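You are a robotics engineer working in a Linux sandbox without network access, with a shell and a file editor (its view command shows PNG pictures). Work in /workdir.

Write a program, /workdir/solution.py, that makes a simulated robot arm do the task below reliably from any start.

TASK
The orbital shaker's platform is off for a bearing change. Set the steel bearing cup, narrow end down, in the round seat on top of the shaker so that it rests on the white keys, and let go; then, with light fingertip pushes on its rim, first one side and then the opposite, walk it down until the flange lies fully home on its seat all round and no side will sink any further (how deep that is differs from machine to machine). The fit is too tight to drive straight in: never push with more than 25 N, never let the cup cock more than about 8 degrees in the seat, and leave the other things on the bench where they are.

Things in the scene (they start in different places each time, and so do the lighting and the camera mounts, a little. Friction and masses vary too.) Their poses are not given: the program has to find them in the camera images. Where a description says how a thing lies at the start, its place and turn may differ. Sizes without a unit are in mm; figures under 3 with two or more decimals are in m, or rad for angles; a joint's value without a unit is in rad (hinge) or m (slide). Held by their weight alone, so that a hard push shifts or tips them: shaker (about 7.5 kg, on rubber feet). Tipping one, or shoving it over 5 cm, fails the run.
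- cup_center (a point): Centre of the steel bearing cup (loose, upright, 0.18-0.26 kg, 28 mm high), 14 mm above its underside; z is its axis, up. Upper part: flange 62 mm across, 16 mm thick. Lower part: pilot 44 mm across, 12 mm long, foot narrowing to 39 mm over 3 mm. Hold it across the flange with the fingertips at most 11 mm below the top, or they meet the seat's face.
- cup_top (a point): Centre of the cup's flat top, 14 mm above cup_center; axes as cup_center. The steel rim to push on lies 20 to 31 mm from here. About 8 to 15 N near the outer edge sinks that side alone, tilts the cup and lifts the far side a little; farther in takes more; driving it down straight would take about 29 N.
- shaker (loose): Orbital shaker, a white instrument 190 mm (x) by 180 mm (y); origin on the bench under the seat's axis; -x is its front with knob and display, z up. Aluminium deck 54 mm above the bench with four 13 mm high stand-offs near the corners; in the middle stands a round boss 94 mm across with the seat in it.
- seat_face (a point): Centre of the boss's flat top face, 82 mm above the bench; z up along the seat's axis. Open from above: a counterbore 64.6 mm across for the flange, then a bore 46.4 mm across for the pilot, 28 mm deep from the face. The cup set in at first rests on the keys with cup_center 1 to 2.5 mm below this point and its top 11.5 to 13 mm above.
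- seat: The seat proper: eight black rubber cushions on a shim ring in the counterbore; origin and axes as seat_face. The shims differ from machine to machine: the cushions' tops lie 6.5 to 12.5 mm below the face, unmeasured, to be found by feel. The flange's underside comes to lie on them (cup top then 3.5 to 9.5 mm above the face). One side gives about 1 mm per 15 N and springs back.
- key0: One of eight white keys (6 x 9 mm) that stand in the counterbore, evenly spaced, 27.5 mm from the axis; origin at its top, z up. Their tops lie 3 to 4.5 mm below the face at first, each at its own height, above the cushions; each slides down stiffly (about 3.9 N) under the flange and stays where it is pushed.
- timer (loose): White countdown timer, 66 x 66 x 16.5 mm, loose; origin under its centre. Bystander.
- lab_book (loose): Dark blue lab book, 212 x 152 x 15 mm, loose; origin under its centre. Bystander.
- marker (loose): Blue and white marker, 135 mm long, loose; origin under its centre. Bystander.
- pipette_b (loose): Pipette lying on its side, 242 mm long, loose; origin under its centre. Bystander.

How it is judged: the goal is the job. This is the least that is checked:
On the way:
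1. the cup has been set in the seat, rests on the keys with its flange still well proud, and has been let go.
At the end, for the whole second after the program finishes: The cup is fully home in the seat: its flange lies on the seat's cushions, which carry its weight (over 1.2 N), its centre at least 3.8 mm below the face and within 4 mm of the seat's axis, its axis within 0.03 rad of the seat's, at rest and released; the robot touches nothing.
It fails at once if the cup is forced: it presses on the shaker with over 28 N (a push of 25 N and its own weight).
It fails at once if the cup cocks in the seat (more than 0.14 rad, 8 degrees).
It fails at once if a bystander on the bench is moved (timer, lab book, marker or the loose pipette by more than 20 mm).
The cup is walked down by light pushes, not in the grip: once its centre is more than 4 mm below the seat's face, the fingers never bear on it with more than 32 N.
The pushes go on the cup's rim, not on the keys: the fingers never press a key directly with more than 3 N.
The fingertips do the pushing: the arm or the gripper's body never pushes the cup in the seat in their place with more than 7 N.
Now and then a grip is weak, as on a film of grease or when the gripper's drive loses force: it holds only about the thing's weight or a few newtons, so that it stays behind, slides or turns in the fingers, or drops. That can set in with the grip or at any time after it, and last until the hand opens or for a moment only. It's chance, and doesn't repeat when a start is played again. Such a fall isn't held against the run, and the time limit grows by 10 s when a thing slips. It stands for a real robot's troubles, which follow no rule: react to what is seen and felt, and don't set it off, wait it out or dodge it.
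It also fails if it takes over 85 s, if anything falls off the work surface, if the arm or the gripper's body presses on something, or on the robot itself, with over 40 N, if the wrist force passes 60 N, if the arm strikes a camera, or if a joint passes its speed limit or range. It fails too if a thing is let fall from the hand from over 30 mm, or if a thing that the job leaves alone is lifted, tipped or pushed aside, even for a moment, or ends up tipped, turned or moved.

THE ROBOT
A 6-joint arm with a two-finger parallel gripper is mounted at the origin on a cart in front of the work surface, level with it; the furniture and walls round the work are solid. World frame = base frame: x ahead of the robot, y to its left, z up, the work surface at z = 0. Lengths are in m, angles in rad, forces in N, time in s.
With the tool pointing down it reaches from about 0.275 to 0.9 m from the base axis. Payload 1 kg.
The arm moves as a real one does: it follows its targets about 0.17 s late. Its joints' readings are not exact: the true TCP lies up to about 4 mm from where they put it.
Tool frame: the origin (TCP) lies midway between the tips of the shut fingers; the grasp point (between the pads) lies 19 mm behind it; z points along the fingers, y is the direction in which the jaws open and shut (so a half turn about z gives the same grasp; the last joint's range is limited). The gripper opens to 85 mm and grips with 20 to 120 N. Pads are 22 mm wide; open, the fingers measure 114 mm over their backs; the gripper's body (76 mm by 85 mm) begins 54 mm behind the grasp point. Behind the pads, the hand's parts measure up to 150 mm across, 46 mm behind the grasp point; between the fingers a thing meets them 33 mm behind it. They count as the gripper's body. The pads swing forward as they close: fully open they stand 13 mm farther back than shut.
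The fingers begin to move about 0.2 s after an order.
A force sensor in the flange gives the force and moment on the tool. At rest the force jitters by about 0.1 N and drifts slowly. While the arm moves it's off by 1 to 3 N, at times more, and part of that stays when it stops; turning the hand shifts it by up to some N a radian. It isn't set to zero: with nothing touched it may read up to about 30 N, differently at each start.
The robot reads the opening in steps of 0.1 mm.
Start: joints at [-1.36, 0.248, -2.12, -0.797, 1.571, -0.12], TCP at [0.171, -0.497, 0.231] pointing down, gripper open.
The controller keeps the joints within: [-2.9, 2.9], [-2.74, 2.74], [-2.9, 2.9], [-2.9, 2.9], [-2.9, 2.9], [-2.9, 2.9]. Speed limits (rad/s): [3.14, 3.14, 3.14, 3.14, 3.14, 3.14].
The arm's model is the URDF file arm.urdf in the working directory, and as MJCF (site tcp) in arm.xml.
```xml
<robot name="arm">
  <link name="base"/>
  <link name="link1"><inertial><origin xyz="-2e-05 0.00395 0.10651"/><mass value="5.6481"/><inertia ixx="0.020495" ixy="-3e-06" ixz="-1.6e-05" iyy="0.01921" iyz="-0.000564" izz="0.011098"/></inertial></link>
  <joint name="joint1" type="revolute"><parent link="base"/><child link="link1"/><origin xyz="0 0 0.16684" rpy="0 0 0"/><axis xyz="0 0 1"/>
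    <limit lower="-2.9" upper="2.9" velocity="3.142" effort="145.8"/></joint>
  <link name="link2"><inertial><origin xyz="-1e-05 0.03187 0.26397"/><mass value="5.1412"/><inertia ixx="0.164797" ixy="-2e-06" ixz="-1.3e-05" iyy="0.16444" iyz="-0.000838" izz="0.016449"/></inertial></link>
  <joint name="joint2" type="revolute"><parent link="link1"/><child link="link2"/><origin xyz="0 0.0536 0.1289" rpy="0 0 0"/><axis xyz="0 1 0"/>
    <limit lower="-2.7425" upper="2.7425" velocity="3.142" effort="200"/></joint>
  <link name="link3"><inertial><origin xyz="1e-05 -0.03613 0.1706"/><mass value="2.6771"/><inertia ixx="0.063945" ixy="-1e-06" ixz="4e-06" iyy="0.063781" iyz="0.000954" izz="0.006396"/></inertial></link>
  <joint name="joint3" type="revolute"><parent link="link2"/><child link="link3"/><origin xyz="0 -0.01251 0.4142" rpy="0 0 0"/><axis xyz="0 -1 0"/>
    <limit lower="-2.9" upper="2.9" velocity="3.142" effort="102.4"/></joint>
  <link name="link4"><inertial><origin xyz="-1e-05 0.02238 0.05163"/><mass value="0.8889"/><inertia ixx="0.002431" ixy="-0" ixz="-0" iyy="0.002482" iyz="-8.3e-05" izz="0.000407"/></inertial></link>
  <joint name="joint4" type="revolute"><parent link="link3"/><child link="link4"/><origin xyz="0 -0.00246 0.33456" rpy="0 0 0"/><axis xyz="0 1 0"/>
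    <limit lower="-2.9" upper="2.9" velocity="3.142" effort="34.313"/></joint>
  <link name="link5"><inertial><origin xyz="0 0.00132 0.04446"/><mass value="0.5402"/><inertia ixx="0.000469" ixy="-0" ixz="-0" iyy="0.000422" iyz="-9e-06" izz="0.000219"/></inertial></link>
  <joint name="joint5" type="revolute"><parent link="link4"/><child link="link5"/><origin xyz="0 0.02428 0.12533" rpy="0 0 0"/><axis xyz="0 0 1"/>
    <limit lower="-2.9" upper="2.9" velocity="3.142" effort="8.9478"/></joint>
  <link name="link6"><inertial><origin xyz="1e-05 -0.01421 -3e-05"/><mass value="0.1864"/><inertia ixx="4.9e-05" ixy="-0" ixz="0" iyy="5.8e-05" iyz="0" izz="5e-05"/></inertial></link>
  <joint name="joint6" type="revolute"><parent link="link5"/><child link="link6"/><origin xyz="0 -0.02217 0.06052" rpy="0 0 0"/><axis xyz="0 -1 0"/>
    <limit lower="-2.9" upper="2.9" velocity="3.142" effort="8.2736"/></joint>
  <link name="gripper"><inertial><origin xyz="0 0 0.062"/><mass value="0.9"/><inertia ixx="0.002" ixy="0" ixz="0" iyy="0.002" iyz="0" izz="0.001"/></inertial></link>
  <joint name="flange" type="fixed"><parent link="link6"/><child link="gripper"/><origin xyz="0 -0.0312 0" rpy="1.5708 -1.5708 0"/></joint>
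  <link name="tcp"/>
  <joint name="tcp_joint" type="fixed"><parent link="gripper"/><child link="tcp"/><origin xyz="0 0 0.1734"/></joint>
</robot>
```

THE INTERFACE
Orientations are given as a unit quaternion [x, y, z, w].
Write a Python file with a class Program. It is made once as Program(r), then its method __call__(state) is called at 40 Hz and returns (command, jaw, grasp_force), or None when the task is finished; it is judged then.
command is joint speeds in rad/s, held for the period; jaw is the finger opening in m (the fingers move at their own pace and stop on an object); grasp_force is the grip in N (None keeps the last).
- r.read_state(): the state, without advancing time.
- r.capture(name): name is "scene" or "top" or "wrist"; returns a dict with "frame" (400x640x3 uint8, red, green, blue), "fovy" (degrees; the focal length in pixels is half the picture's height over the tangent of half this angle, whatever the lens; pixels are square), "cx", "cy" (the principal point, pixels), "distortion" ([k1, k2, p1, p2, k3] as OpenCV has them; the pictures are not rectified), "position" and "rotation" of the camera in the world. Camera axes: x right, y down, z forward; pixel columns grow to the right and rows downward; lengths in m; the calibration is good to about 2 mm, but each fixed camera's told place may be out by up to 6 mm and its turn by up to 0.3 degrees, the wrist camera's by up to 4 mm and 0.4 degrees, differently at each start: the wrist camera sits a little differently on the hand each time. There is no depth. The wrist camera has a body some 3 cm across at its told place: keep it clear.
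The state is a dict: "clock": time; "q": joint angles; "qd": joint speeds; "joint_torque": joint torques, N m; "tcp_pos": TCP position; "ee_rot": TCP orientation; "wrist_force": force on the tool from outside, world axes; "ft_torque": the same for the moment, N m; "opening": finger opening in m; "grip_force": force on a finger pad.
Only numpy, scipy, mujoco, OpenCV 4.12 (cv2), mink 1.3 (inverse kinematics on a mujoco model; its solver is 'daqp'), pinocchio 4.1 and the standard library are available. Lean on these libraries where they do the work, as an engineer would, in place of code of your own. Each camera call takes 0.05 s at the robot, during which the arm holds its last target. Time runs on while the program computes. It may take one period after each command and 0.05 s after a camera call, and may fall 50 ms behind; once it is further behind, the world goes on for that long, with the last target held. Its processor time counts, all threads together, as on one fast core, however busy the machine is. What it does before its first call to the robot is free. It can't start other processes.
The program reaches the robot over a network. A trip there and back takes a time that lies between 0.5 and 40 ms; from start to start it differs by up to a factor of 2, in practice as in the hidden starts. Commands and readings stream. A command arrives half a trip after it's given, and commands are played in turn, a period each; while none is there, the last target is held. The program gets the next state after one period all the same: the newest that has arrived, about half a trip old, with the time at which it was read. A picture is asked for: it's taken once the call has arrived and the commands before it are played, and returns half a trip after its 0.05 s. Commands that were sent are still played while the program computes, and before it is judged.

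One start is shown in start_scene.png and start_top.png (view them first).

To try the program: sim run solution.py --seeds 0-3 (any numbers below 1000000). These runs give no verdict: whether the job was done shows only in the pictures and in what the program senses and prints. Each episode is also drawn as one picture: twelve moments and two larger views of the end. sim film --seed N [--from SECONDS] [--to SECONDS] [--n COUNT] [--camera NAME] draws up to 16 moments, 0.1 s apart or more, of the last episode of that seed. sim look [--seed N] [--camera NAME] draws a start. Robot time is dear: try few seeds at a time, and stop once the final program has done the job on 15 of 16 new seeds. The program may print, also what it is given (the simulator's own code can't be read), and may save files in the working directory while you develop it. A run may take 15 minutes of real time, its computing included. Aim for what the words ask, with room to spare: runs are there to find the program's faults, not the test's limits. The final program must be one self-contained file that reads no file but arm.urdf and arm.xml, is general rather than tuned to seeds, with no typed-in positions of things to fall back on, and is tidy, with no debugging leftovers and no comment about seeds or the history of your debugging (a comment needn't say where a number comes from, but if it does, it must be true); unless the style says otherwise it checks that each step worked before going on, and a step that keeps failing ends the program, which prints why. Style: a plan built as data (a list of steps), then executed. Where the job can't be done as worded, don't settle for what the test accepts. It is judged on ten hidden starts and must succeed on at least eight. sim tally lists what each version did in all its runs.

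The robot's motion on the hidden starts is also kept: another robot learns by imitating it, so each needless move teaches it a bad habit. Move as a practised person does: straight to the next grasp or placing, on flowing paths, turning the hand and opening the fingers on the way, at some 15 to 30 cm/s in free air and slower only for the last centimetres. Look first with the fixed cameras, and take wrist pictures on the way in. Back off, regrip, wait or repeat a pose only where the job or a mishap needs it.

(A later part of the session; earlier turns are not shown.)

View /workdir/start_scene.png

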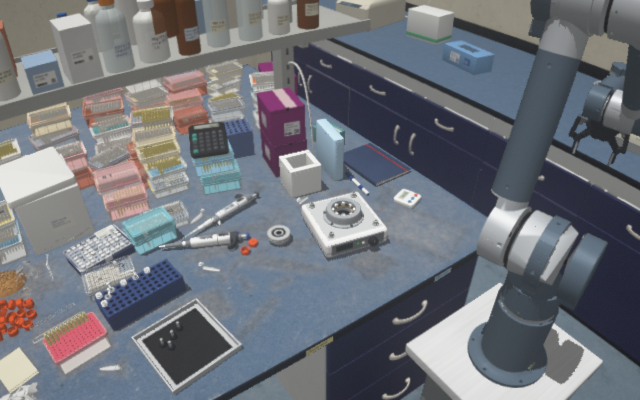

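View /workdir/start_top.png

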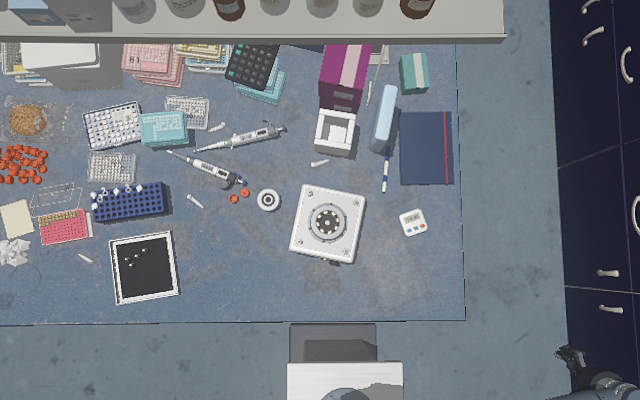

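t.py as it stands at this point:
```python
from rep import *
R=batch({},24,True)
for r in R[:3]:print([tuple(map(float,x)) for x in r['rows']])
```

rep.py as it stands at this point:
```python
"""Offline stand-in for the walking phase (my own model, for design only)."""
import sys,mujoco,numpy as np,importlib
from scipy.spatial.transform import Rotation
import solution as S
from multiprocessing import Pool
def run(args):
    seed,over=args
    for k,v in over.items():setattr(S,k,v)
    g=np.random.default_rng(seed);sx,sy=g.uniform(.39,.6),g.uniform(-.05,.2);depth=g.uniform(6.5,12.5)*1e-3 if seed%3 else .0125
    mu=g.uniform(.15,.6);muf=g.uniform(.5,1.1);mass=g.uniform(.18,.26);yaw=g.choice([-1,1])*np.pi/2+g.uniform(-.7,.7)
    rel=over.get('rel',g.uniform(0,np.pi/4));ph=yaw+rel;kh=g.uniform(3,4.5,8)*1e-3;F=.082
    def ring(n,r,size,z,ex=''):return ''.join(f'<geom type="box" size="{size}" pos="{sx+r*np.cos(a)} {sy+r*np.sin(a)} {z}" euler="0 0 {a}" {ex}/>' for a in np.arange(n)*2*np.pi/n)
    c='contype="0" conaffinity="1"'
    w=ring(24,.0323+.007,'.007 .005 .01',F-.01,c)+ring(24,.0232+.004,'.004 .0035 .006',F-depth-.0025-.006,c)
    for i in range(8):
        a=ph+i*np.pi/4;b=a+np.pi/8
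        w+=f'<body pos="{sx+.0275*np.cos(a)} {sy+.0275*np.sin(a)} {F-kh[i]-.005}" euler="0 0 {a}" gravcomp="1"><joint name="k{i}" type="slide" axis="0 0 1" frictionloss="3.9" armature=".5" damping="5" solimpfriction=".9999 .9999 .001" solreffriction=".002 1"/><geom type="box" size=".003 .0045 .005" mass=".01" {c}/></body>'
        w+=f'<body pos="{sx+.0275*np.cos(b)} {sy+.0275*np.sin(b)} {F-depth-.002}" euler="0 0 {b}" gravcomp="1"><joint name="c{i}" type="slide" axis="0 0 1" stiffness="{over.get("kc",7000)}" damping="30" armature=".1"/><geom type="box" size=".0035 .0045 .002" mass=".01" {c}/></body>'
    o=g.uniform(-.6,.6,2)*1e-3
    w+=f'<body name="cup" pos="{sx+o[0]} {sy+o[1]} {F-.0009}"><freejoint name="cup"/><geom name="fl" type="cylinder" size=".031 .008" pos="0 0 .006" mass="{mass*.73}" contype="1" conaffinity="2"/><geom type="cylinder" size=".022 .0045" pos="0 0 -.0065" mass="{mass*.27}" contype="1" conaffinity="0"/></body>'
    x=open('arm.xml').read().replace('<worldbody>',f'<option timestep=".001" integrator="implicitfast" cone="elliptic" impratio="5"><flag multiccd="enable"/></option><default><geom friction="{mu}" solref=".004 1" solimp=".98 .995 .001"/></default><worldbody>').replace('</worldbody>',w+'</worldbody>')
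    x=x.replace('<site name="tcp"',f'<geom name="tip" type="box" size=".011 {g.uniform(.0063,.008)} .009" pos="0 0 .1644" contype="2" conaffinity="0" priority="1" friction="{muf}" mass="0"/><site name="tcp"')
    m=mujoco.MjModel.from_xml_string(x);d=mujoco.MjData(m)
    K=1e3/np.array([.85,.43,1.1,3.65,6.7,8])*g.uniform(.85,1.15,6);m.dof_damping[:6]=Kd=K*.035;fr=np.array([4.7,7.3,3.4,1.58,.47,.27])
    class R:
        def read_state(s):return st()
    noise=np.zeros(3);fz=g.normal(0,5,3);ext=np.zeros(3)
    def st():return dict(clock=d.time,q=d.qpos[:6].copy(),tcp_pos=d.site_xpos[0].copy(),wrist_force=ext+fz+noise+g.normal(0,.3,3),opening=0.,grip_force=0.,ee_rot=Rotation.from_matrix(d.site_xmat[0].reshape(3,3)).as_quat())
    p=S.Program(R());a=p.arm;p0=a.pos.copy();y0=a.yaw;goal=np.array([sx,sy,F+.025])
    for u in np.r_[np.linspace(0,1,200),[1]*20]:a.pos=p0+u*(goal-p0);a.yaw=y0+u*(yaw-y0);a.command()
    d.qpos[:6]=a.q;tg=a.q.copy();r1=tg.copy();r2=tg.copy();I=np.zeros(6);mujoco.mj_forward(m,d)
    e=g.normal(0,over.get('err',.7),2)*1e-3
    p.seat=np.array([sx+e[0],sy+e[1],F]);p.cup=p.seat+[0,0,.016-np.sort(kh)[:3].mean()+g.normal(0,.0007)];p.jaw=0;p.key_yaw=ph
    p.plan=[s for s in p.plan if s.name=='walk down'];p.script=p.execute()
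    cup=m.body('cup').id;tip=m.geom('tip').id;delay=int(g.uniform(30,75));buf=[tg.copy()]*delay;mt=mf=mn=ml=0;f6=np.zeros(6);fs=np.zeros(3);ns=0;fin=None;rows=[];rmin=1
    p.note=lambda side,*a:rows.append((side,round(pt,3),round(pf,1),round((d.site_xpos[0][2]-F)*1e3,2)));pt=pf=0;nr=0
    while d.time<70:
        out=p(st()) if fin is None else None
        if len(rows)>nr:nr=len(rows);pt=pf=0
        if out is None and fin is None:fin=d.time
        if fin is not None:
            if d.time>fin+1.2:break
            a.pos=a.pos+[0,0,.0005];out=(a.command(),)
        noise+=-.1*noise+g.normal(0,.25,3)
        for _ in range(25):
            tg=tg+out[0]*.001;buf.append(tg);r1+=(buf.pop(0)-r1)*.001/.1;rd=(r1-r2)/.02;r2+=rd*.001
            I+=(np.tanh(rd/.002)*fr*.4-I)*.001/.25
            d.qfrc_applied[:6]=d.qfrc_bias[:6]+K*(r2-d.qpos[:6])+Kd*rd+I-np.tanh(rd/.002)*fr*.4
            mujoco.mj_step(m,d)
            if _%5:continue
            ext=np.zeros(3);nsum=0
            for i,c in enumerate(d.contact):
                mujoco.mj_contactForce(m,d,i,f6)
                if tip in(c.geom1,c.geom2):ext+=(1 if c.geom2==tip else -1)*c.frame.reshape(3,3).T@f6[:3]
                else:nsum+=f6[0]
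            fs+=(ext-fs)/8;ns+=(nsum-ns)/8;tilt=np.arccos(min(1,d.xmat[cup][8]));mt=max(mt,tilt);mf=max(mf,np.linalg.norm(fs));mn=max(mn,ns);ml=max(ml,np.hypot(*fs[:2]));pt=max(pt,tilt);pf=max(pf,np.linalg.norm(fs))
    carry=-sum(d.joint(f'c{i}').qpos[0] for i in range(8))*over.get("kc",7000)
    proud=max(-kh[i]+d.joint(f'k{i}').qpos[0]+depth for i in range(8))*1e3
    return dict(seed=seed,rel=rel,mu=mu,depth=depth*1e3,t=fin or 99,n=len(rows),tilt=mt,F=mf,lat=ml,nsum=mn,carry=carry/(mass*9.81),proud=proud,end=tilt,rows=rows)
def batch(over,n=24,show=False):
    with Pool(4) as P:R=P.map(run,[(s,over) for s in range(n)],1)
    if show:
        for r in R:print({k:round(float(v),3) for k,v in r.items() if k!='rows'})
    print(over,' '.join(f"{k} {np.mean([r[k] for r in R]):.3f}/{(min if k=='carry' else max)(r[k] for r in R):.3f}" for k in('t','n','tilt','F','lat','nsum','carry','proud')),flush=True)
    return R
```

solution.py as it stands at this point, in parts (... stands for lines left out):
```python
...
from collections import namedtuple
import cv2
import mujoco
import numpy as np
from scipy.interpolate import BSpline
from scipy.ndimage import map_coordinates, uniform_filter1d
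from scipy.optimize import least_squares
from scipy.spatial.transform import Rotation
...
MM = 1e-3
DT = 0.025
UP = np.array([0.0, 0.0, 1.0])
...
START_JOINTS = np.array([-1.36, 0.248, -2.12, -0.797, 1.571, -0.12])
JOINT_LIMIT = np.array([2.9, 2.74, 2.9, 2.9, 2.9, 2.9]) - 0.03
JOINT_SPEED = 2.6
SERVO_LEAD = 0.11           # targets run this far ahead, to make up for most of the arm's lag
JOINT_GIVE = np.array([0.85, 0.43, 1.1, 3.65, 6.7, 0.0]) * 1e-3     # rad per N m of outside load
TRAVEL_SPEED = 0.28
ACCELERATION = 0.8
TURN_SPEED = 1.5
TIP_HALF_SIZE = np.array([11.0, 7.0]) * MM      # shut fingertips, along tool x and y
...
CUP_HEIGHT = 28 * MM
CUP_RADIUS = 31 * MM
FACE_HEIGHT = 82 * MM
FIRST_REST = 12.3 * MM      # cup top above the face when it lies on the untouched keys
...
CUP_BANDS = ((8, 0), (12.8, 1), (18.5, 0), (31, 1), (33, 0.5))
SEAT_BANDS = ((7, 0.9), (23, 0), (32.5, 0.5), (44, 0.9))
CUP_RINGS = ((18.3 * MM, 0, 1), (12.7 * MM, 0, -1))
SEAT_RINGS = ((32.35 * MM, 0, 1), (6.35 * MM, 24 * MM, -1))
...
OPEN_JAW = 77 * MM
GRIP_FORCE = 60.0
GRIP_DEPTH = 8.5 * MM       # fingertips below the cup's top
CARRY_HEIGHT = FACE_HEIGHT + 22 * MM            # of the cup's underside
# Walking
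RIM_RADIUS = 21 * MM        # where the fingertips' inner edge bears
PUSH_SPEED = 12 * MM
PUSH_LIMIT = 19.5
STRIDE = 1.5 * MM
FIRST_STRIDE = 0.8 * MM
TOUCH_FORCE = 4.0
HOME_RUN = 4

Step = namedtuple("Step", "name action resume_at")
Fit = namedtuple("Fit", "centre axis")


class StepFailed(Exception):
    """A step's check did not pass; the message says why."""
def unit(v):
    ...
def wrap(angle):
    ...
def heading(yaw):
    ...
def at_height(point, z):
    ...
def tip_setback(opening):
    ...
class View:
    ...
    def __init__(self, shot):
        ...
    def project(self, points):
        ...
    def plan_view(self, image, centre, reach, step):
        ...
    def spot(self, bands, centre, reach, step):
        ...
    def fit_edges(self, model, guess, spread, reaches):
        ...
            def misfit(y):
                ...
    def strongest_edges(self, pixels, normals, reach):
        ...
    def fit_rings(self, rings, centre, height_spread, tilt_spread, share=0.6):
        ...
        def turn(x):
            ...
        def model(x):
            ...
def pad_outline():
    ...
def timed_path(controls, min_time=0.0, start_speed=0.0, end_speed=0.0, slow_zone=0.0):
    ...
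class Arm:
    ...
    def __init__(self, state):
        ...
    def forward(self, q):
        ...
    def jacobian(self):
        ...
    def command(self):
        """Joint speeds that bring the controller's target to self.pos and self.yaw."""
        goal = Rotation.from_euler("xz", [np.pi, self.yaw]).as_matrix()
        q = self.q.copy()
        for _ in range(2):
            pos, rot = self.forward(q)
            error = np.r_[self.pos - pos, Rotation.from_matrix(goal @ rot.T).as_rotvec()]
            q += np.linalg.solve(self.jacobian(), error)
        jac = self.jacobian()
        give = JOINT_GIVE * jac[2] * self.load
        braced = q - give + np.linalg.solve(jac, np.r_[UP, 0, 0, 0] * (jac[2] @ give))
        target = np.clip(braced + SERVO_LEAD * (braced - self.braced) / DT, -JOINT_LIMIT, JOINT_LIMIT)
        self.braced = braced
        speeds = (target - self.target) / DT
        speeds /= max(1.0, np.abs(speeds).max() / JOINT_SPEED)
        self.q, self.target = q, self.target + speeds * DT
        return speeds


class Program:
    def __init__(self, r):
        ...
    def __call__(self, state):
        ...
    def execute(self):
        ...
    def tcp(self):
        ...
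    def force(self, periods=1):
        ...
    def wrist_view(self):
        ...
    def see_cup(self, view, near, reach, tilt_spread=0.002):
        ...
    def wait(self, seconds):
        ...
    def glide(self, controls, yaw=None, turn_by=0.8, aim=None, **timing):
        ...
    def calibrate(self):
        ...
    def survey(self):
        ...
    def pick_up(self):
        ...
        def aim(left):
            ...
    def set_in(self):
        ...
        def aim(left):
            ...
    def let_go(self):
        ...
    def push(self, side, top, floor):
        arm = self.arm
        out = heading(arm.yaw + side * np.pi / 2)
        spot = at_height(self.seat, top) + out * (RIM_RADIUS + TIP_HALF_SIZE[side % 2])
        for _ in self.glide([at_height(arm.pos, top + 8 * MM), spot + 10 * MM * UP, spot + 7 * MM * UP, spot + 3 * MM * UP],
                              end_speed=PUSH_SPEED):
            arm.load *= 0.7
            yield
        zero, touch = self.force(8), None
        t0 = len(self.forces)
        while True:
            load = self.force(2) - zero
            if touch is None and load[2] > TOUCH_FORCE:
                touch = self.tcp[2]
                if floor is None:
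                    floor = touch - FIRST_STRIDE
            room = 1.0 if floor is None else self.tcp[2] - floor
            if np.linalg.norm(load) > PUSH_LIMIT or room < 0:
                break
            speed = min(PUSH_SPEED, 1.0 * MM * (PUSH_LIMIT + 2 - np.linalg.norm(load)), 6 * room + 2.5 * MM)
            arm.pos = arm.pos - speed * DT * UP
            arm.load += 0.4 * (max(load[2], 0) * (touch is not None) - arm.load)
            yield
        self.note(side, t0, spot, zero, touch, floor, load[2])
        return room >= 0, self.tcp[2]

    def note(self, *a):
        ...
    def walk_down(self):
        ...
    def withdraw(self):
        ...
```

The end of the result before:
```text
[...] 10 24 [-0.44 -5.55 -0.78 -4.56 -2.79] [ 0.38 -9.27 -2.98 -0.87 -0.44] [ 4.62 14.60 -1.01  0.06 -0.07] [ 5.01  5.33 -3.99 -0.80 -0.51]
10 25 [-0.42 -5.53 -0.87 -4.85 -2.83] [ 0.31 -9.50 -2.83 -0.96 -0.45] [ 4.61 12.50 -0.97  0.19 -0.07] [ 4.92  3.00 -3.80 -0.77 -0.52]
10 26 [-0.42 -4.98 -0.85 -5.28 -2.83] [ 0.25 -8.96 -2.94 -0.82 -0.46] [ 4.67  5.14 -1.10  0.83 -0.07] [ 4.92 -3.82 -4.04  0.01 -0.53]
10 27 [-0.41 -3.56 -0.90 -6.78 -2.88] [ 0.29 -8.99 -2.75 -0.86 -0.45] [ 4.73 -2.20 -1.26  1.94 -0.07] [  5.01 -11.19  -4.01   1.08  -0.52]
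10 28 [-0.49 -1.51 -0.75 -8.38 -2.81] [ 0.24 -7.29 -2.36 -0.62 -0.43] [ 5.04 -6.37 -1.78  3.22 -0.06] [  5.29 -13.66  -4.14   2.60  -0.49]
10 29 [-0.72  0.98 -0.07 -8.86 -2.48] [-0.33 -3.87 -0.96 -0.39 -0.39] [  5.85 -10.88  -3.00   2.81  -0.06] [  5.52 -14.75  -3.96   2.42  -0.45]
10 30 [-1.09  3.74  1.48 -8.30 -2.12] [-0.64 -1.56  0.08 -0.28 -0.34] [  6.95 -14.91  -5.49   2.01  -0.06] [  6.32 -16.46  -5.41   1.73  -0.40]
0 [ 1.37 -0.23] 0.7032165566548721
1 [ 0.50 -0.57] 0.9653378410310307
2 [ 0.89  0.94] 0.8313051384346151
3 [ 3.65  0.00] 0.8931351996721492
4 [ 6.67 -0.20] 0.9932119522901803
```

```bash
cd /workdir; sed -i 's/d=mujoco.MjData(m)$/d=mujoco.MjData(m);mujoco.mj_forward(m,d)/' rep.py; export OMP_NUM_THREADS=1 OPENBLAS_NUM_THREADS=1; time python t.py
```

```text
{'seed': 0.0, 'rel': 0.573, 'mu': 0.168, 'depth': 12.5, 't': 26.825, 'n': 16.0, 'tilt': 0.077, 'F': 36.691, 'lat': 14.348, 'nsum': 49.752, 'carry': 1.0, 'proud': -0.389, 'end': 0.0}
{'seed': 1.0, 'rel': 0.432, 'mu': 0.577, 'depth': 7.365, 't': 13.725, 'n': 10.0, 'tilt': 0.094, 'F': 44.271, 'lat': 23.564, 'nsum': 58.784, 'carry': 1.0, 'proud': -0.592, 'end': 0.0}
{'seed': 2.0, 'rel': 0.216, 'mu': 0.191, 'depth': 11.385, 't': 20.6, 'n': 14.0, 'tilt': 0.08, 'F': 42.601, 'lat': 17.004, 'nsum': 54.81, 'carry': 1.0, 'proud': -0.441, 'end': 0.0}
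{'seed': 3.0, 'rel': 0.125, 'mu': 0.511, 'depth': 12.5, 't': 20.1, 'n': 14.0, 'tilt': 0.074, 'F': 53.855, 'lat': 24.521, 'nsum': 49.902, 'carry': 1.0, 'proud': -0.797, 'end': 0.0}
{'seed': 4.0, 'rel': 0.685, 'mu': 0.186, 'depth': 12.357, 't': 29.25, 'n': 18.0, 'tilt': 0.104, 'F': 35.228, 'lat': 17.271, 'nsum': 47.648, 'carry': 1.0, 'proud': -0.319, 'end': 0.0}
{'seed': 5.0, 'rel': 0.038, 'mu': 0.279, 'depth': 9.592, 't': 19.5, 'n': 12.0, 'tilt': 0.059, 'F': 29.712, 'lat': 13.383, 'nsum': 39.833, 'carry': 1.0, 'proud': -0.355, 'end': 0.0}
{'seed': 6.0, 'rel': 0.259, 'mu': 0.316, 'depth': 12.5, 't': 23.6, 'n': 16.0, 'tilt': 0.125, 'F': 48.648, 'lat': 24.979, 'nsum': 68.381, 'carry': 1.0, 'proud': -0.689, 'end': 0.0}
{'seed': 7.0, 'rel': 0.626, 'mu': 0.251, 'depth': 11.154, 't': 22.55, 'n': 14.0, 'tilt': 0.073, 'F': 28.207, 'lat': 14.215, 'nsum': 38.76, 'carry': 1.0, 'proud': -0.3, 'end': 0.0}
{'seed': 8.0, 'rel': 0.084, 'mu': 0.505, 'depth': 8.412, 't': 16.45, 'n': 12.0, 'tilt': 0.078, 'F': 39.605, 'lat': 18.722, 'nsum': 37.17, 'carry': 1.0, 'proud': -0.612, 'end': 0.0}
{'seed': 9.0, 'rel': 0.721, 'mu': 0.421, 'depth': 12.5, 't': 23.2, 'n': 16.0, 'tilt': 0.089, 'F': 37.702, 'lat': 18.21, 'nsum': 49.838, 'carry': 1.0, 'proud': -0.527, 'end': 0.0}
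{'seed': 10.0, 'rel': 0.334, 'mu': 0.217, 'depth': 11.471, 't': 22.475, 'n': 14.0, 'tilt': 0.109, 'F': 26.92, 'lat': 14.496, 'nsum': 35.558, 'carry': 1.0, 'proud': -0.326, 'end': 0.0}
{'seed': 11.0, 'rel': 0.745, 'mu': 0.163, 'depth': 10.109, 't': 18.675, 'n': 12.0, 'tilt': 0.107, 'F': 39.763, 'lat': 13.962, 'nsum': 54.947, 'carry': 1.0, 'proud': -0.405, 'end': 0.0}
{'seed': 12.0, 'rel': 0.09, 'mu': 0.235, 'depth': 12.5, 't': 23.575, 'n': 16.0, 'tilt': 0.078, 'F': 40.079, 'lat': 17.441, 'nsum': 57.221, 'carry': 1.0, 'proud': -0.65, 'end': 0.0}
{'seed': 13.0, 'rel': 0.715, 'mu': 0.268, 'depth': 11.366, 't': 25.2, 'n': 16.0, 'tilt': 0.057, 'F': 27.772, 'lat': 12.692, 'nsum': 37.222, 'carry': 1.0, 'proud': -0.274, 'end': 0.0}
{'seed': 14.0, 'rel': 0.367, 'mu': 0.537, 'depth': 10.716, 't': 18.95, 'n': 14.0, 'tilt': 0.093, 'F': 42.334, 'lat': 22.484, 'nsum': 47.644, 'carry': 1.0, 'proud': -0.528, 'end': 0.0}
{'seed': 15.0, 'rel': 0.271, 'mu': 0.305, 'depth': 12.5, 't': 27.6, 'n': 18.0, 'tilt': 0.071, 'F': 32.691, 'lat': 15.035, 'nsum': 44.061, 'carry': 1.0, 'proud': -0.272, 'end': 0.0}
{'seed': 16.0, 'rel': 0.035, 'mu': 0.307, 'depth': 7.064, 't': 12.225, 'n': 8.0, 'tilt': 0.065, 'F': 32.346, 'lat': 13.297, 'nsum': 39.96, 'carry': 1.0, 'proud': -0.288, 'end': 0.0}
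{'seed': 17.0, 'rel': 0.578, 'mu': 0.316, 'depth': 9.846, 't': 21.525, 'n': 14.0, 'tilt': 0.064, 'F': 39.08, 'lat': 19.41, 'nsum': 51.339, 'carry': 1.0, 'proud': -0.462, 'end': 0.0}
{'seed': 18.0, 'rel': 0.453, 'mu': 0.276, 'depth': 12.5, 't': 29.025, 'n': 20.0, 'tilt': 0.052, 'F': 37.409, 'lat': 15.009, 'nsum': 49.398, 'carry': 1.0, 'proud': -0.52, 'end': 0.0}
{'seed': 19.0, 'rel': 0.245, 'mu': 0.177, 'depth': 8.143, 't': 15.85, 'n': 10.0, 'tilt': 0.054, 'F': 41.889, 'lat': 19.726, 'nsum': 58.536, 'carry': 1.0, 'proud': -0.513, 'end': 0.0}
{'seed': 20.0, 'rel': 0.545, 'mu': 0.385, 'depth': 7.23, 't': 11.5, 'n': 8.0, 'tilt': 0.072, 'F': 47.76, 'lat': 21.435, 'nsum': 63.692, 'carry': 1.0, 'proud': -0.533, 'end': 0.0}
{'seed': 21.0, 'rel': 0.088, 'mu': 0.469, 'depth': 12.5, 't': 20.8, 'n': 14.0, 'tilt': 0.058, 'F': 32.591, 'lat': 15.732, 'nsum': 46.525, 'carry': -0.0, 'proud': 1.699, 'end': 0.002}
{'seed': 22.0, 'rel': 0.04, 'mu': 0.444, 'depth': 7.031, 't': 10.9, 'n': 8.0, 'tilt': 0.112, 'F': 51.6, 'lat': 24.3, 'nsum': 62.458, 'carry': 1.0, 'proud': -0.721, 'end': 0.0}
{'seed': 23.0, 'rel': 0.563, 'mu': 0.201, 'depth': 7.272, 't': 15.525, 'n': 10.0, 'tilt': 0.068, 'F': 30.965, 'lat': 13.021, 'nsum': 41.055, 'carry': 1.0, 'proud': -0.456, 'end': 0.0}
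{} t 20.401/29.250 n 13.500/20.000 tilt 0.080/0.125 F 38.322/53.855 lat 17.677/24.979 nsum 49.354/68.381 carry 0.958/-0.000 proud -0.386/1.699
[(0.0, 0.034, 13.0, 11.52), (2.0, 0.036, 13.4, 11.49), (1.0, 0.041, 19.8, 9.98), (3.0, 0.077, 24.9, 9.97), (0.0, 0.032, 13.9, 8.44), (2.0, 0.044, 16.7, 8.47), (1.0, 0.031, 22.0, 7.04), (3.0, 0.041, 23.4, 6.97), (0.0, 0.038, 14.9, 5.53), (2.0, 0.039, 15.4, 5.39), (1.0, 0.044, 20.6, 4.0), (3.0, 0.036, 27.1, 3.88), (0.0, 0.026, 17.9, 3.25), (2.0, 0.015, 18.1, 3.32), (1.0, 0.006, 18.3, 3.15), (3.0, 0.01, 36.7, 3.09)]
[(0.0, 0.023, 17.7, 11.68), (2.0, 0.041, 21.6, 11.58), (1.0, 0.062, 14.2, 10.13), (3.0, 0.094, 23.6, 10.04), (0.0, 0.031, 20.3, 8.56), (2.0, 0.032, 30.0, 8.41), (1.0, 0.018, 23.1, 8.04), (3.0, 0.019, 31.4, 8.21), (0.0, 0.01, 43.6, 8.0), (2.0, 0.036, 44.3, 7.59)]
[(0.0, 0.065, 14.8, 11.19), (2.0, 0.077, 17.2, 11.14), (1.0, 0.036, 16.9, 9.64), (3.0, 0.066, 19.1, 9.67), (0.0, 0.038, 13.9, 8.12), (2.0, 0.042, 14.4, 8.1), (1.0, 0.029, 18.0, 6.87), (3.0, 0.08, 19.5, 6.52), (0.0, 0.017, 14.6, 5.34), (2.0, 0.026, 11.4, 5.31), (1.0, 0.02, 17.5, 4.56), (3.0, 0.021, 21.1, 4.4), (0.0, 0.018, 19.6, 4.21), (2.0, 0.015, 26.1, 4.15)]

real	0m36.498s
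user	2m14.302s
sys	0m0.232s
```

```bash
cd /workdir; export OMP_NUM_THREADS=1 OPENBLAS_NUM_THREADS=1; python - <<'E'
s=open('/workdir/solution.py').read()
s=s.replace("""        jac = self.jacobian()
        give = JOINT_GIVE * jac[2] * self.load
        braced = q - give + np.linalg.solve(jac, np.r_[UP, 0, 0, 0] * (jac[2] @ give))
""","""        levers = self.jacobian()[2]
        self.give = JOINT_GIVE @ levers**2
        braced = q - JOINT_GIVE * levers * self.load
""")
s=s.replace("""            arm.pos = arm.pos - speed * DT * UP
            arm.load += 0.4 * (max(load[2], 0) * (touch is not None) - arm.load)
""","""            more = BRACE * (max(load[2], 0) * (touch is not None) - arm.load)
            arm.load += more
            arm.pos = arm.pos + (arm.give * more - speed * DT) * UP
""").replace("HOME_RUN = 4","HOME_RUN = 4\nBRACE = 0.2").replace("arm.load *= 0.7","arm.load = max(0.0, arm.load - 3.0)")
open('/workdir/solution.py','w').write(s)
s=open('/workdir/rep.py').read()
s=s.replace("        noise+=","        if over.get('trace') and over['trace'][0]<d.time<over['trace'][1]:print(f'{d.time:.3f}',((a.pos-[sx,sy,F])*1e3).round(1),((d.site_xpos[0]-[sx,sy,F])*1e3).round(1),ext.round(1),round(a.load,1),d.xmat[cup][[2,5]].round(3),round(ns,1))\n        noise+=")
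open('/workdir/rep.py','w').write(s)
E
cat > t.py <<'E'
from rep import *
np.set_printoptions(suppress=True)
run((1,dict(trace=(10.5,13.5))))
for b in (.1,.2,.3):batch(dict(BRACE=b),16)
E
time python t.py
```

```text
10.525 [-16.5   3.5  18.8] [-2.9  1.6 20.7] [0. 0. 0.] 0.0 [0.005 0.002] 2.1
10.550 [-19.8   3.9  18.7] [-8.8  2.4 20.5] [0. 0. 0.] 0.0 [0.005 0.002] 2.1
10.575 [-22.5   4.3  18.4] [-14.5   3.2  20.1] [0. 0. 0.] 0.0 [0.005 0.002] 2.1
10.600 [-24.8   4.6  18. ] [-19.6   3.9  19.5] [0. 0. 0.] 0.0 [0.005 0.002] 2.1
10.625 [-26.6   4.8  17.2] [-23.8   4.4  18.9] [0. 0. 0.] 0.0 [0.005 0.002] 2.1
10.650 [-27.7   4.9  16.1] [-27.2   4.9  18.3] [0. 0. 0.] 0.0 [0.005 0.002] 2.1
10.675 [-28.    5.   14.9] [-29.5   5.2  17.8] [0. 0. 0.] 0.0 [0.005 0.002] 2.1
10.700 [-28.   5.  14.] [-31.    5.5  17.5] [0. 0. 0.] 0.0 [0.005 0.002] 2.1
10.725 [-28.    5.   13.3] [-31.6   5.7  17.2] [0. 0. 0.] 0.0 [0.005 0.002] 2.1
10.750 [-28.    5.   13.1] [-31.5   5.8  16.7] [0. 0. 0.] 0.0 [0.005 0.002] 2.1
10.775 [-28.    5.   12.8] [-30.9   5.9  15.7] [0. 0. 0.] 0.0 [0.005 0.002] 2.1
10.800 [-28.    5.   12.5] [-30.6   6.   14.3] [0. 0. 0.] 0.0 [0.005 0.002] 2.1
10.825 [-28.    5.   12.2] [-30.5   6.   12.7] [0. 0. 0.] 0.0 [0.005 0.002] 2.1
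10.850 [-28.    5.   11.9] [-30.6   5.9  11.5] [0. 0. 0.] 0.0 [0.005 0.002] 2.1
10.875 [-28.    5.   11.6] [-30.6   5.7  10.7] [0. 0. 0.] 0.0 [0.005 0.002] 2.1
10.900 [-28.    5.   11.3] [-30.4   5.5  10.4] [0. 0. 0.] 0.0 [0.005 0.002] 2.1
10.925 [-28.   5.  11.] [-30.    5.4  10.5] [0. 0. 0.] 0.0 [0.005 0.002] 2.1
10.950 [-28.    5.   10.7] [-29.6   5.3  10.8] [0. 0. 0.] 0.0 [0.005 0.002] 2.1
10.975 [-28.    5.   10.4] [-29.1   5.2  11. ] [0. 0. 0.] 0.0 [0.005 0.002] 2.1
11.000 [-28.    5.   10.1] [-28.7   5.2  11.1] [0. 0. 0.] 0.0 [0.005 0.002] 2.1
11.025 [-28.    5.    9.8] [-28.4   5.2  11.1] [0. 0. 0.] 0.0 [0.005 0.002] 2.1
11.050 [-28.    5.    9.5] [-28.1   5.2  10.9] [0. 0. 0.] 0.0 [0.005 0.002] 2.1
11.075 [-28.    5.    9.2] [-27.9   5.1  10.6] [0. 0. 0.] 0.0 [0.005 0.002] 2.1
11.100 [-28.    5.    8.9] [-27.6   5.1  10.3] [0. 0. 0.] 0.0 [0.005 0.002] 2.1
11.125 [-28.    5.    8.6] [-27.5   5.1   9.9] [0. 0. 0.] 0.0 [0.005 0.002] 2.1
11.150 [-28.    5.    8.3] [-27.4   5.1   9.6] [0. 0. 0.] 0.0 [0.005 0.002] 2.1
11.175 [-28.   5.   8.] [-27.3   5.1   9.2] [0. 0. 0.] 0.0 [0.005 0.002] 2.1
11.200 [-28.    5.    7.8] [-27.3   5.    8.9] [0. 0. 0.] 0.0 [0.005 0.002] 2.1
11.225 [-28.    5.    7.6] [-27.3   5.    8.6] [-3.2 -0.7  5.2] 0.0 [0.    0.001] 3.8
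11.250 [-28.    5.    7.9] [-27.4   5.    8.5] [-7.3 -2.  12.1] 1.5 [-0.001  0.001] 8.6
11.275 [-28.    5.    8.2] [-27.4   5.    8.5] [-4.9 -1.6  8.8] 3.2 [-0.001  0.   ] 10.3
11.300 [-28.    5.    8.4] [-27.3   5.    8.5] [-6.4 -2.  10.9] 4.4 [-0.001  0.   ] 11.2
11.325 [-28.    5.    8.6] [-27.3   5.    8.5] [-6.5 -2.  12.9] 5.8 [-0.002  0.   ] 12.5
11.350 [-28.    5.    8.9] [-27.3   5.    8.4] [-4.6 -1.5 14. ] 7.3 [-0.002  0.   ] 14.2
11.375 [-28.   5.   9.] [-27.4   5.    8.4] [-0.3 -0.3  8. ] 8.0 [-0.003  0.   ] 13.5
11.400 [-28.    5.    8.6] [-27.4   5.    8.4] [2.2 0.5 5.1] 7.6 [-0.004  0.   ] 11.0
11.425 [-28.    5.    8.3] [-27.4   5.    8.5] [3.8 1.1 5.8] 7.0 [-0.004  0.   ] 9.1
11.450 [-28.    5.    7.9] [-27.5   5.    8.5] [3.  1.  4.7] 6.6 [-0.004  0.001] 7.8
11.475 [-28.    5.    7.6] [-27.8   4.9   8.5] [3.2 1.2 4.9] 6.1 [-0.004  0.   ] 6.7
11.500 [-28.    5.    7.4] [-28.1   4.8   8.5] [5.1 1.6 7.8] 6.0 [-0.004  0.   ] 6.7
11.525 [-28.    5.    7.2] [-28.3   4.8   8.5] [2.5 0.9 3.9] 5.9 [-0.004  0.   ] 6.9
11.550 [-28.    5.    7.2] [-28.2   4.8   8.4] [-6.9 -1.5 16.2] 6.7 [-0.002  0.   ] 10.3
11.575 [-28.    5.    7.3] [-28.2   4.8   8.3] [-9.7 -2.4 22.5] 3.7 [-0.003  0.001] 16.8
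11.600 [-28.    5.    7.5] [-28.2   4.8   8.3] [-12.   -3.4  24.3] 0.7 [-0.003  0.002] 21.2
11.625 [-28.    4.9   7.9] [-28.2   4.9   8.3] [-11.5  -3.4  25.5] 0.0 [-0.004  0.002] 23.9
11.650 [-27.9   4.8   8.7] [-28.2   4.9   8.2] [-13.5  -4.3  25.3] 0.0 [-0.004  0.003] 25.8
11.675 [-27.7   4.5   9.9] [-28.2   4.9   8.2] [-9.  -3.3 16.4] 0.0 [-0.004  0.003] 24.0
11.700 [-27.2   3.7  11.4] [-28.2   4.9   8.3] [-5.9 -2.8  9.4] 0.0 [-0.004  0.002] 18.8
11.725 [-26.3   2.4  12.9] [-28.2   4.9   8.5] [ 0.7 -0.9  1.6] 0.0 [-0.002  0.001] 12.8
11.750 [-25.    0.5  14.4] [-28.3   4.9   8.8] [0. 0. 0.] 0.0 [ 0. -0.] 7.6
11.775 [-23.3  -2.   15.6] [-28.5   4.7   9.4] [0. 0. 0.] 0.0 [0. 0.] 4.9
11.800 [-21.3  -5.   16.6] [-28.5   4.   10.5] [0. 0. 0.] 0.0 [0. 0.] 3.5
11.825 [-19.   -8.4  17.3] [-27.8   2.8  12.2] [0. 0. 0.] 0.0 [0. 0.] 2.8
11.850 [-16.7 -11.9  17.8] [-26.3   0.8  14.3] [0. 0. 0.] 0.0 [0. 0.] 2.5
11.875 [-14.3 -15.5  18. ] [-23.9  -1.8  16.5] [0. 0. 0.] 0.0 [0. 0.] 2.3
11.900 [-12.1 -18.8  18.1] [-20.9  -5.3  18.5] [0. 0. 0.] 0.0 [0. 0.] 2.2
11.925 [-10.1 -21.8  18.1] [-17.5  -9.4  20. ] [0. 0. 0.] 0.0 [0. 0.] 2.1
11.950 [ -8.3 -24.3  17.9] [-13.9 -13.9  20.9] [0. 0. 0.] 0.0 [0. 0.] 2.1
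11.975 [ -6.9 -26.5  17.7] [-10.6 -18.6  21.4] [0. 0. 0.] 0.0 [0. 0.] 2.1
12.000 [ -5.7 -28.2  17.2] [ -7.7 -23.1  21.4] [0. 0. 0.] 0.0 [0. 0.] 2.1
12.025 [ -4.8 -29.5  16.3] [ -5.3 -27.   21. ] [0. 0. 0.] 0.0 [0. 0.] 2.1
12.050 [ -4.4 -30.1  15. ] [ -3.5 -30.1  20.3] [0. 0. 0.] 0.0 [0. 0.] 2.1
12.075 [ -4.3 -30.3  13.9] [ -2.5 -32.5  19.2] [0. 0. 0.] 0.0 [0. 0.] 2.1
12.100 [ -4.3 -30.3  13. ] [ -2.  -33.9  17.9] [0. 0. 0.] 0.0 [0. 0.] 2.1
12.125 [ -4.3 -30.3  12.4] [ -1.9 -34.5  16.5] [0. 0. 0.] 0.0 [0. 0.] 2.1
12.150 [ -4.3 -30.3  12.3] [ -1.8 -34.4  15.1] [0. 0. 0.] 0.0 [0. 0.] 2.1
12.175 [ -4.3 -30.3  12. ] [ -1.8 -33.8  13.8] [0. 0. 0.] 0.0 [0. 0.] 2.1
12.200 [ -4.3 -30.3  11.7] [ -2.1 -33.1  12.4] [0. 0. 0.] 0.0 [0. 0.] 2.1
12.225 [ -4.3 -30.3  11.4] [ -2.7 -32.4  11.3] [0. 0. 0.] 0.0 [0. 0.] 2.1
12.250 [ -4.3 -30.3  11.1] [ -3.4 -31.9  10.5] [0. 0. 0.] 0.0 [0. 0.] 2.1
12.275 [ -4.3 -30.3  10.8] [ -4.  -31.4  10.3] [0. 0. 0.] 0.0 [0. 0.] 2.1
12.300 [ -4.3 -30.3  10.5] [ -4.2 -31.1  10.4] [0. 0. 0.] 0.0 [0. 0.] 2.1
12.325 [ -4.3 -30.3  10.2] [ -4.1 -30.8  10.6] [0. 0. 0.] 0.0 [0. 0.] 2.1
12.350 [ -4.3 -30.3   9.9] [ -3.9 -30.7  10.9] [0. 0. 0.] 0.0 [0. 0.] 2.1
12.375 [ -4.3 -30.3   9.6] [ -3.7 -30.7  11. ] [0. 0. 0.] 0.0 [0. 0.] 2.1
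12.400 [ -4.3 -30.3   9.3] [ -3.5 -30.6  10.9] [0. 0. 0.] 0.0 [0. 0.] 2.1
12.425 [ -4.3 -30.3   9. ] [ -3.4 -30.6  10.7] [0. 0. 0.] 0.0 [0. 0.] 2.1
12.450 [ -4.3 -30.3   8.7] [ -3.4 -30.6  10.2] [0. 0. 0.] 0.0 [0. 0.] 2.1
12.475 [ -4.3 -30.3   8.4] [ -3.6 -30.6   9.7] [0. 0. 0.] 0.0 [0. 0.] 2.1
12.500 [ -4.3 -30.3   8.1] [ -3.8 -30.5   9.2] [0. 0. 0.] 0.0 [0. 0.] 2.1
12.525 [ -4.3 -30.3   7.8] [ -4.  -30.5   8.7] [0. 0. 0.] 0.0 [0. 0.] 2.1
12.550 [ -4.3 -30.3   8. ] [ -4.1 -30.5   8.4] [-7.2 -2.1 13.6] 1.4 [ 0.    -0.003] 5.4
12.575 [ -4.3 -30.3   8.6] [ -4.  -30.5   8.4] [-7.  -3.1 11.2] 3.6 [ 0.    -0.003] 11.0
12.600 [ -4.3 -30.3   8.7] [ -4.  -30.5   8.4] [-4.1 -2.2  7.7] 4.9 [-0.    -0.003] 10.4
12.625 [ -4.3 -30.3   8.7] [ -4.  -30.4   8.4] [-5.5 -2.4 10.4] 5.8 [-0.    -0.003] 10.5
12.650 [ -4.3 -30.3   9. ] [ -4.  -30.4   8.4] [-4.3 -2.5 14.3] 7.3 [-0.001 -0.002] 13.6
12.675 [ -4.3 -30.3   9.1] [ -4.  -30.4   8.4] [ 0.5 -1.1  7.2] 8.2 [-0.001 -0.004] 12.6
12.700 [ -4.3 -30.3   8.8] [ -4.  -30.4   8.4] [ 1.  -0.6  5.9] 8.1 [-0.001 -0.003] 10.5
12.725 [ -4.3 -30.3   8.4] [ -4.  -30.4   8.5] [ 2.8 -0.   5.1] 7.9 [-0.001 -0.003] 9.0
12.750 [ -4.3 -30.3   8. ] [ -4.  -30.4   8.5] [2.8 0.2 4.1] 7.5 [-0.002 -0.003] 7.9
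12.775 [ -4.3 -30.3   7.4] [ -4.2 -30.5   8.5] [0. 0. 0.] 6.7 [-0.001 -0.003] 6.4
12.800 [ -4.3 -30.3   6.9] [ -4.5 -30.5   8.5] [3.6 0.1 5.2] 6.1 [-0.001 -0.003] 6.8
12.825 [ -4.3 -30.3   6.7] [ -4.5 -30.5   8.4] [ 2.3 -0.3  6. ] 6.1 [-0.001 -0.004] 7.2
12.850 [ -4.3 -30.3   7. ] [ -4.5 -30.5   8.3] [-9.2 -3.6 20.5] 7.7 [ 0.    -0.002] 12.0
12.875 [ -4.3 -30.3   7. ] [ -4.5 -30.5   8.2] [-10.9  -4.   24.6] 4.7 [-0.    -0.004] 18.4
12.900 [ -4.3 -30.3   7.2] [ -4.5 -30.5   8.1] [-15.8  -5.7  32.2] 1.7 [-0.    -0.005] 25.4
12.925 [ -4.3 -30.3   7.7] [ -4.4 -30.5   8.1] [-17.8  -6.2  34.6] 0.0 [-0.    -0.005] 30.7
12.950 [ -4.3 -30.1   8.5] [ -4.4 -30.5   8.1] [-10.9  -4.4  25.6] 0.0 [-0.001 -0.007] 31.2
12.975 [ -4.2 -29.6   9.6] [ -4.4 -30.6   8.2] [-8.9 -3.4 17.8] 0.0 [-0.001 -0.007] 26.9
13.000 [ -4.1 -28.4  10.9] [ -4.3 -30.5   8.3] [-7.9 -1.9 12. ] 0.0 [ 0.    -0.007] 21.7
13.025 [ -3.9 -26.7  12.3] [ -4.3 -30.5   8.5] [-2.1  0.1  3.6] 0.0 [ 0.    -0.002] 15.5
13.050 [ -3.5 -24.2  13.5] [ -4.4 -30.5   8.8] [0. 0. 0.] 0.0 [0. 0.] 9.0
13.075 [ -3.2 -21.2  14.6] [ -4.6 -30.2   9.3] [0. 0. 0.] 0.0 [0. 0.] 5.7
13.100 [ -2.7 -17.6  15.5] [ -4.8 -29.5  10.2] [0. 0. 0.] 0.0 [0. 0.] 3.9
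13.125 [ -2.2 -13.4  16.3] [ -4.6 -27.8  11.6] [0. 0. 0.] 0.0 [0. 0.] 3.0
13.150 [-1.6 -8.8 17. ] [ -4.1 -25.1  13.3] [0. 0. 0.] 0.0 [0. 0.] 2.6
13.175 [-0.9 -3.8 17.5] [ -3.3 -21.4  15.2] [0. 0. 0.] 0.0 [0. 0.] 2.3
13.200 [-0.3  1.5 17.8] [ -2.2 -16.8  17. ] [0. 0. 0.] 0.0 [0. 0.] 2.2
13.225 [ 0.4  6.6 18. ] [ -1.2 -11.4  18.5] [0. 0. 0.] 0.0 [0. 0.] 2.2
13.250 [ 1.  11.5 18.1] [-0.2 -5.4 19.7] [0. 0. 0.] 0.0 [0. 0.] 2.1
13.275 [ 1.6 16.  18.1] [ 0.7  0.9 20.6] [0. 0. 0.] 0.0 [0. 0.] 2.1
13.300 [ 2.1 20.  18. ] [ 1.5  7.4 21.1] [0. 0. 0.] 0.0 [0. 0.] 2.1
13.325 [ 2.6 23.5 17.9] [ 2.1 13.6 21.1] [0. 0. 0.] 0.0 [0. 0.] 2.1
13.350 [ 2.9 26.5 17.6] [ 2.6 19.4 20.8] [0. 0. 0.] 0.0 [0. 0.] 2.1
13.375 [ 3.3 29.  17.3] [ 2.9 24.5 20.3] [0. 0. 0.] 0.0 [0. 0.] 2.1
13.400 [ 3.5 31.  16.7] [ 3.1 28.7 19.6] [0. 0. 0.] 0.0 [0. 0.] 2.1
13.425 [ 3.7 32.5 15.7] [ 3.2 31.9 18.9] [0. 0. 0.] 0.0 [0. 0.] 2.1
13.450 [ 3.8 33.  14.5] [ 3.4 34.3 18.2] [0. 0. 0.] 0.0 [0. 0.] 2.1
13.475 [ 3.8 33.2 13.5] [ 3.6 36.  17.6] [0. 0. 0.] 0.0 [0. 0.] 2.1
13.500 [ 3.8 33.2 12.7] [ 3.7 37.  16.7] [0. 0. 0.] 0.0 [0. 0.] 2.1
{'BRACE': 0.1} t 24.675/32.650 n 14.125/18.000 tilt 0.067/0.096 F 25.699/33.493 lat 8.891/15.612 nsum 30.913/40.424 carry 0.906/-0.000 proud 0.099/4.968
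{'BRACE': 0.2} t 23.420/30.875 n 14.500/18.000 tilt 0.072/0.090 F 30.769/46.514 lat 11.686/20.009 nsum 35.251/49.340 carry 1.000/1.000 proud -0.352/-0.181
{'BRACE': 0.3} t 22.080/27.925 n 14.125/16.000 tilt 0.082/0.129 F 31.231/50.417 lat 13.116/22.274 nsum 37.489/56.265 carry 1.000/1.000 proud -0.414/-0.206

real	1m20.739s
user	4m31.291s
sys	0m0.422s
```

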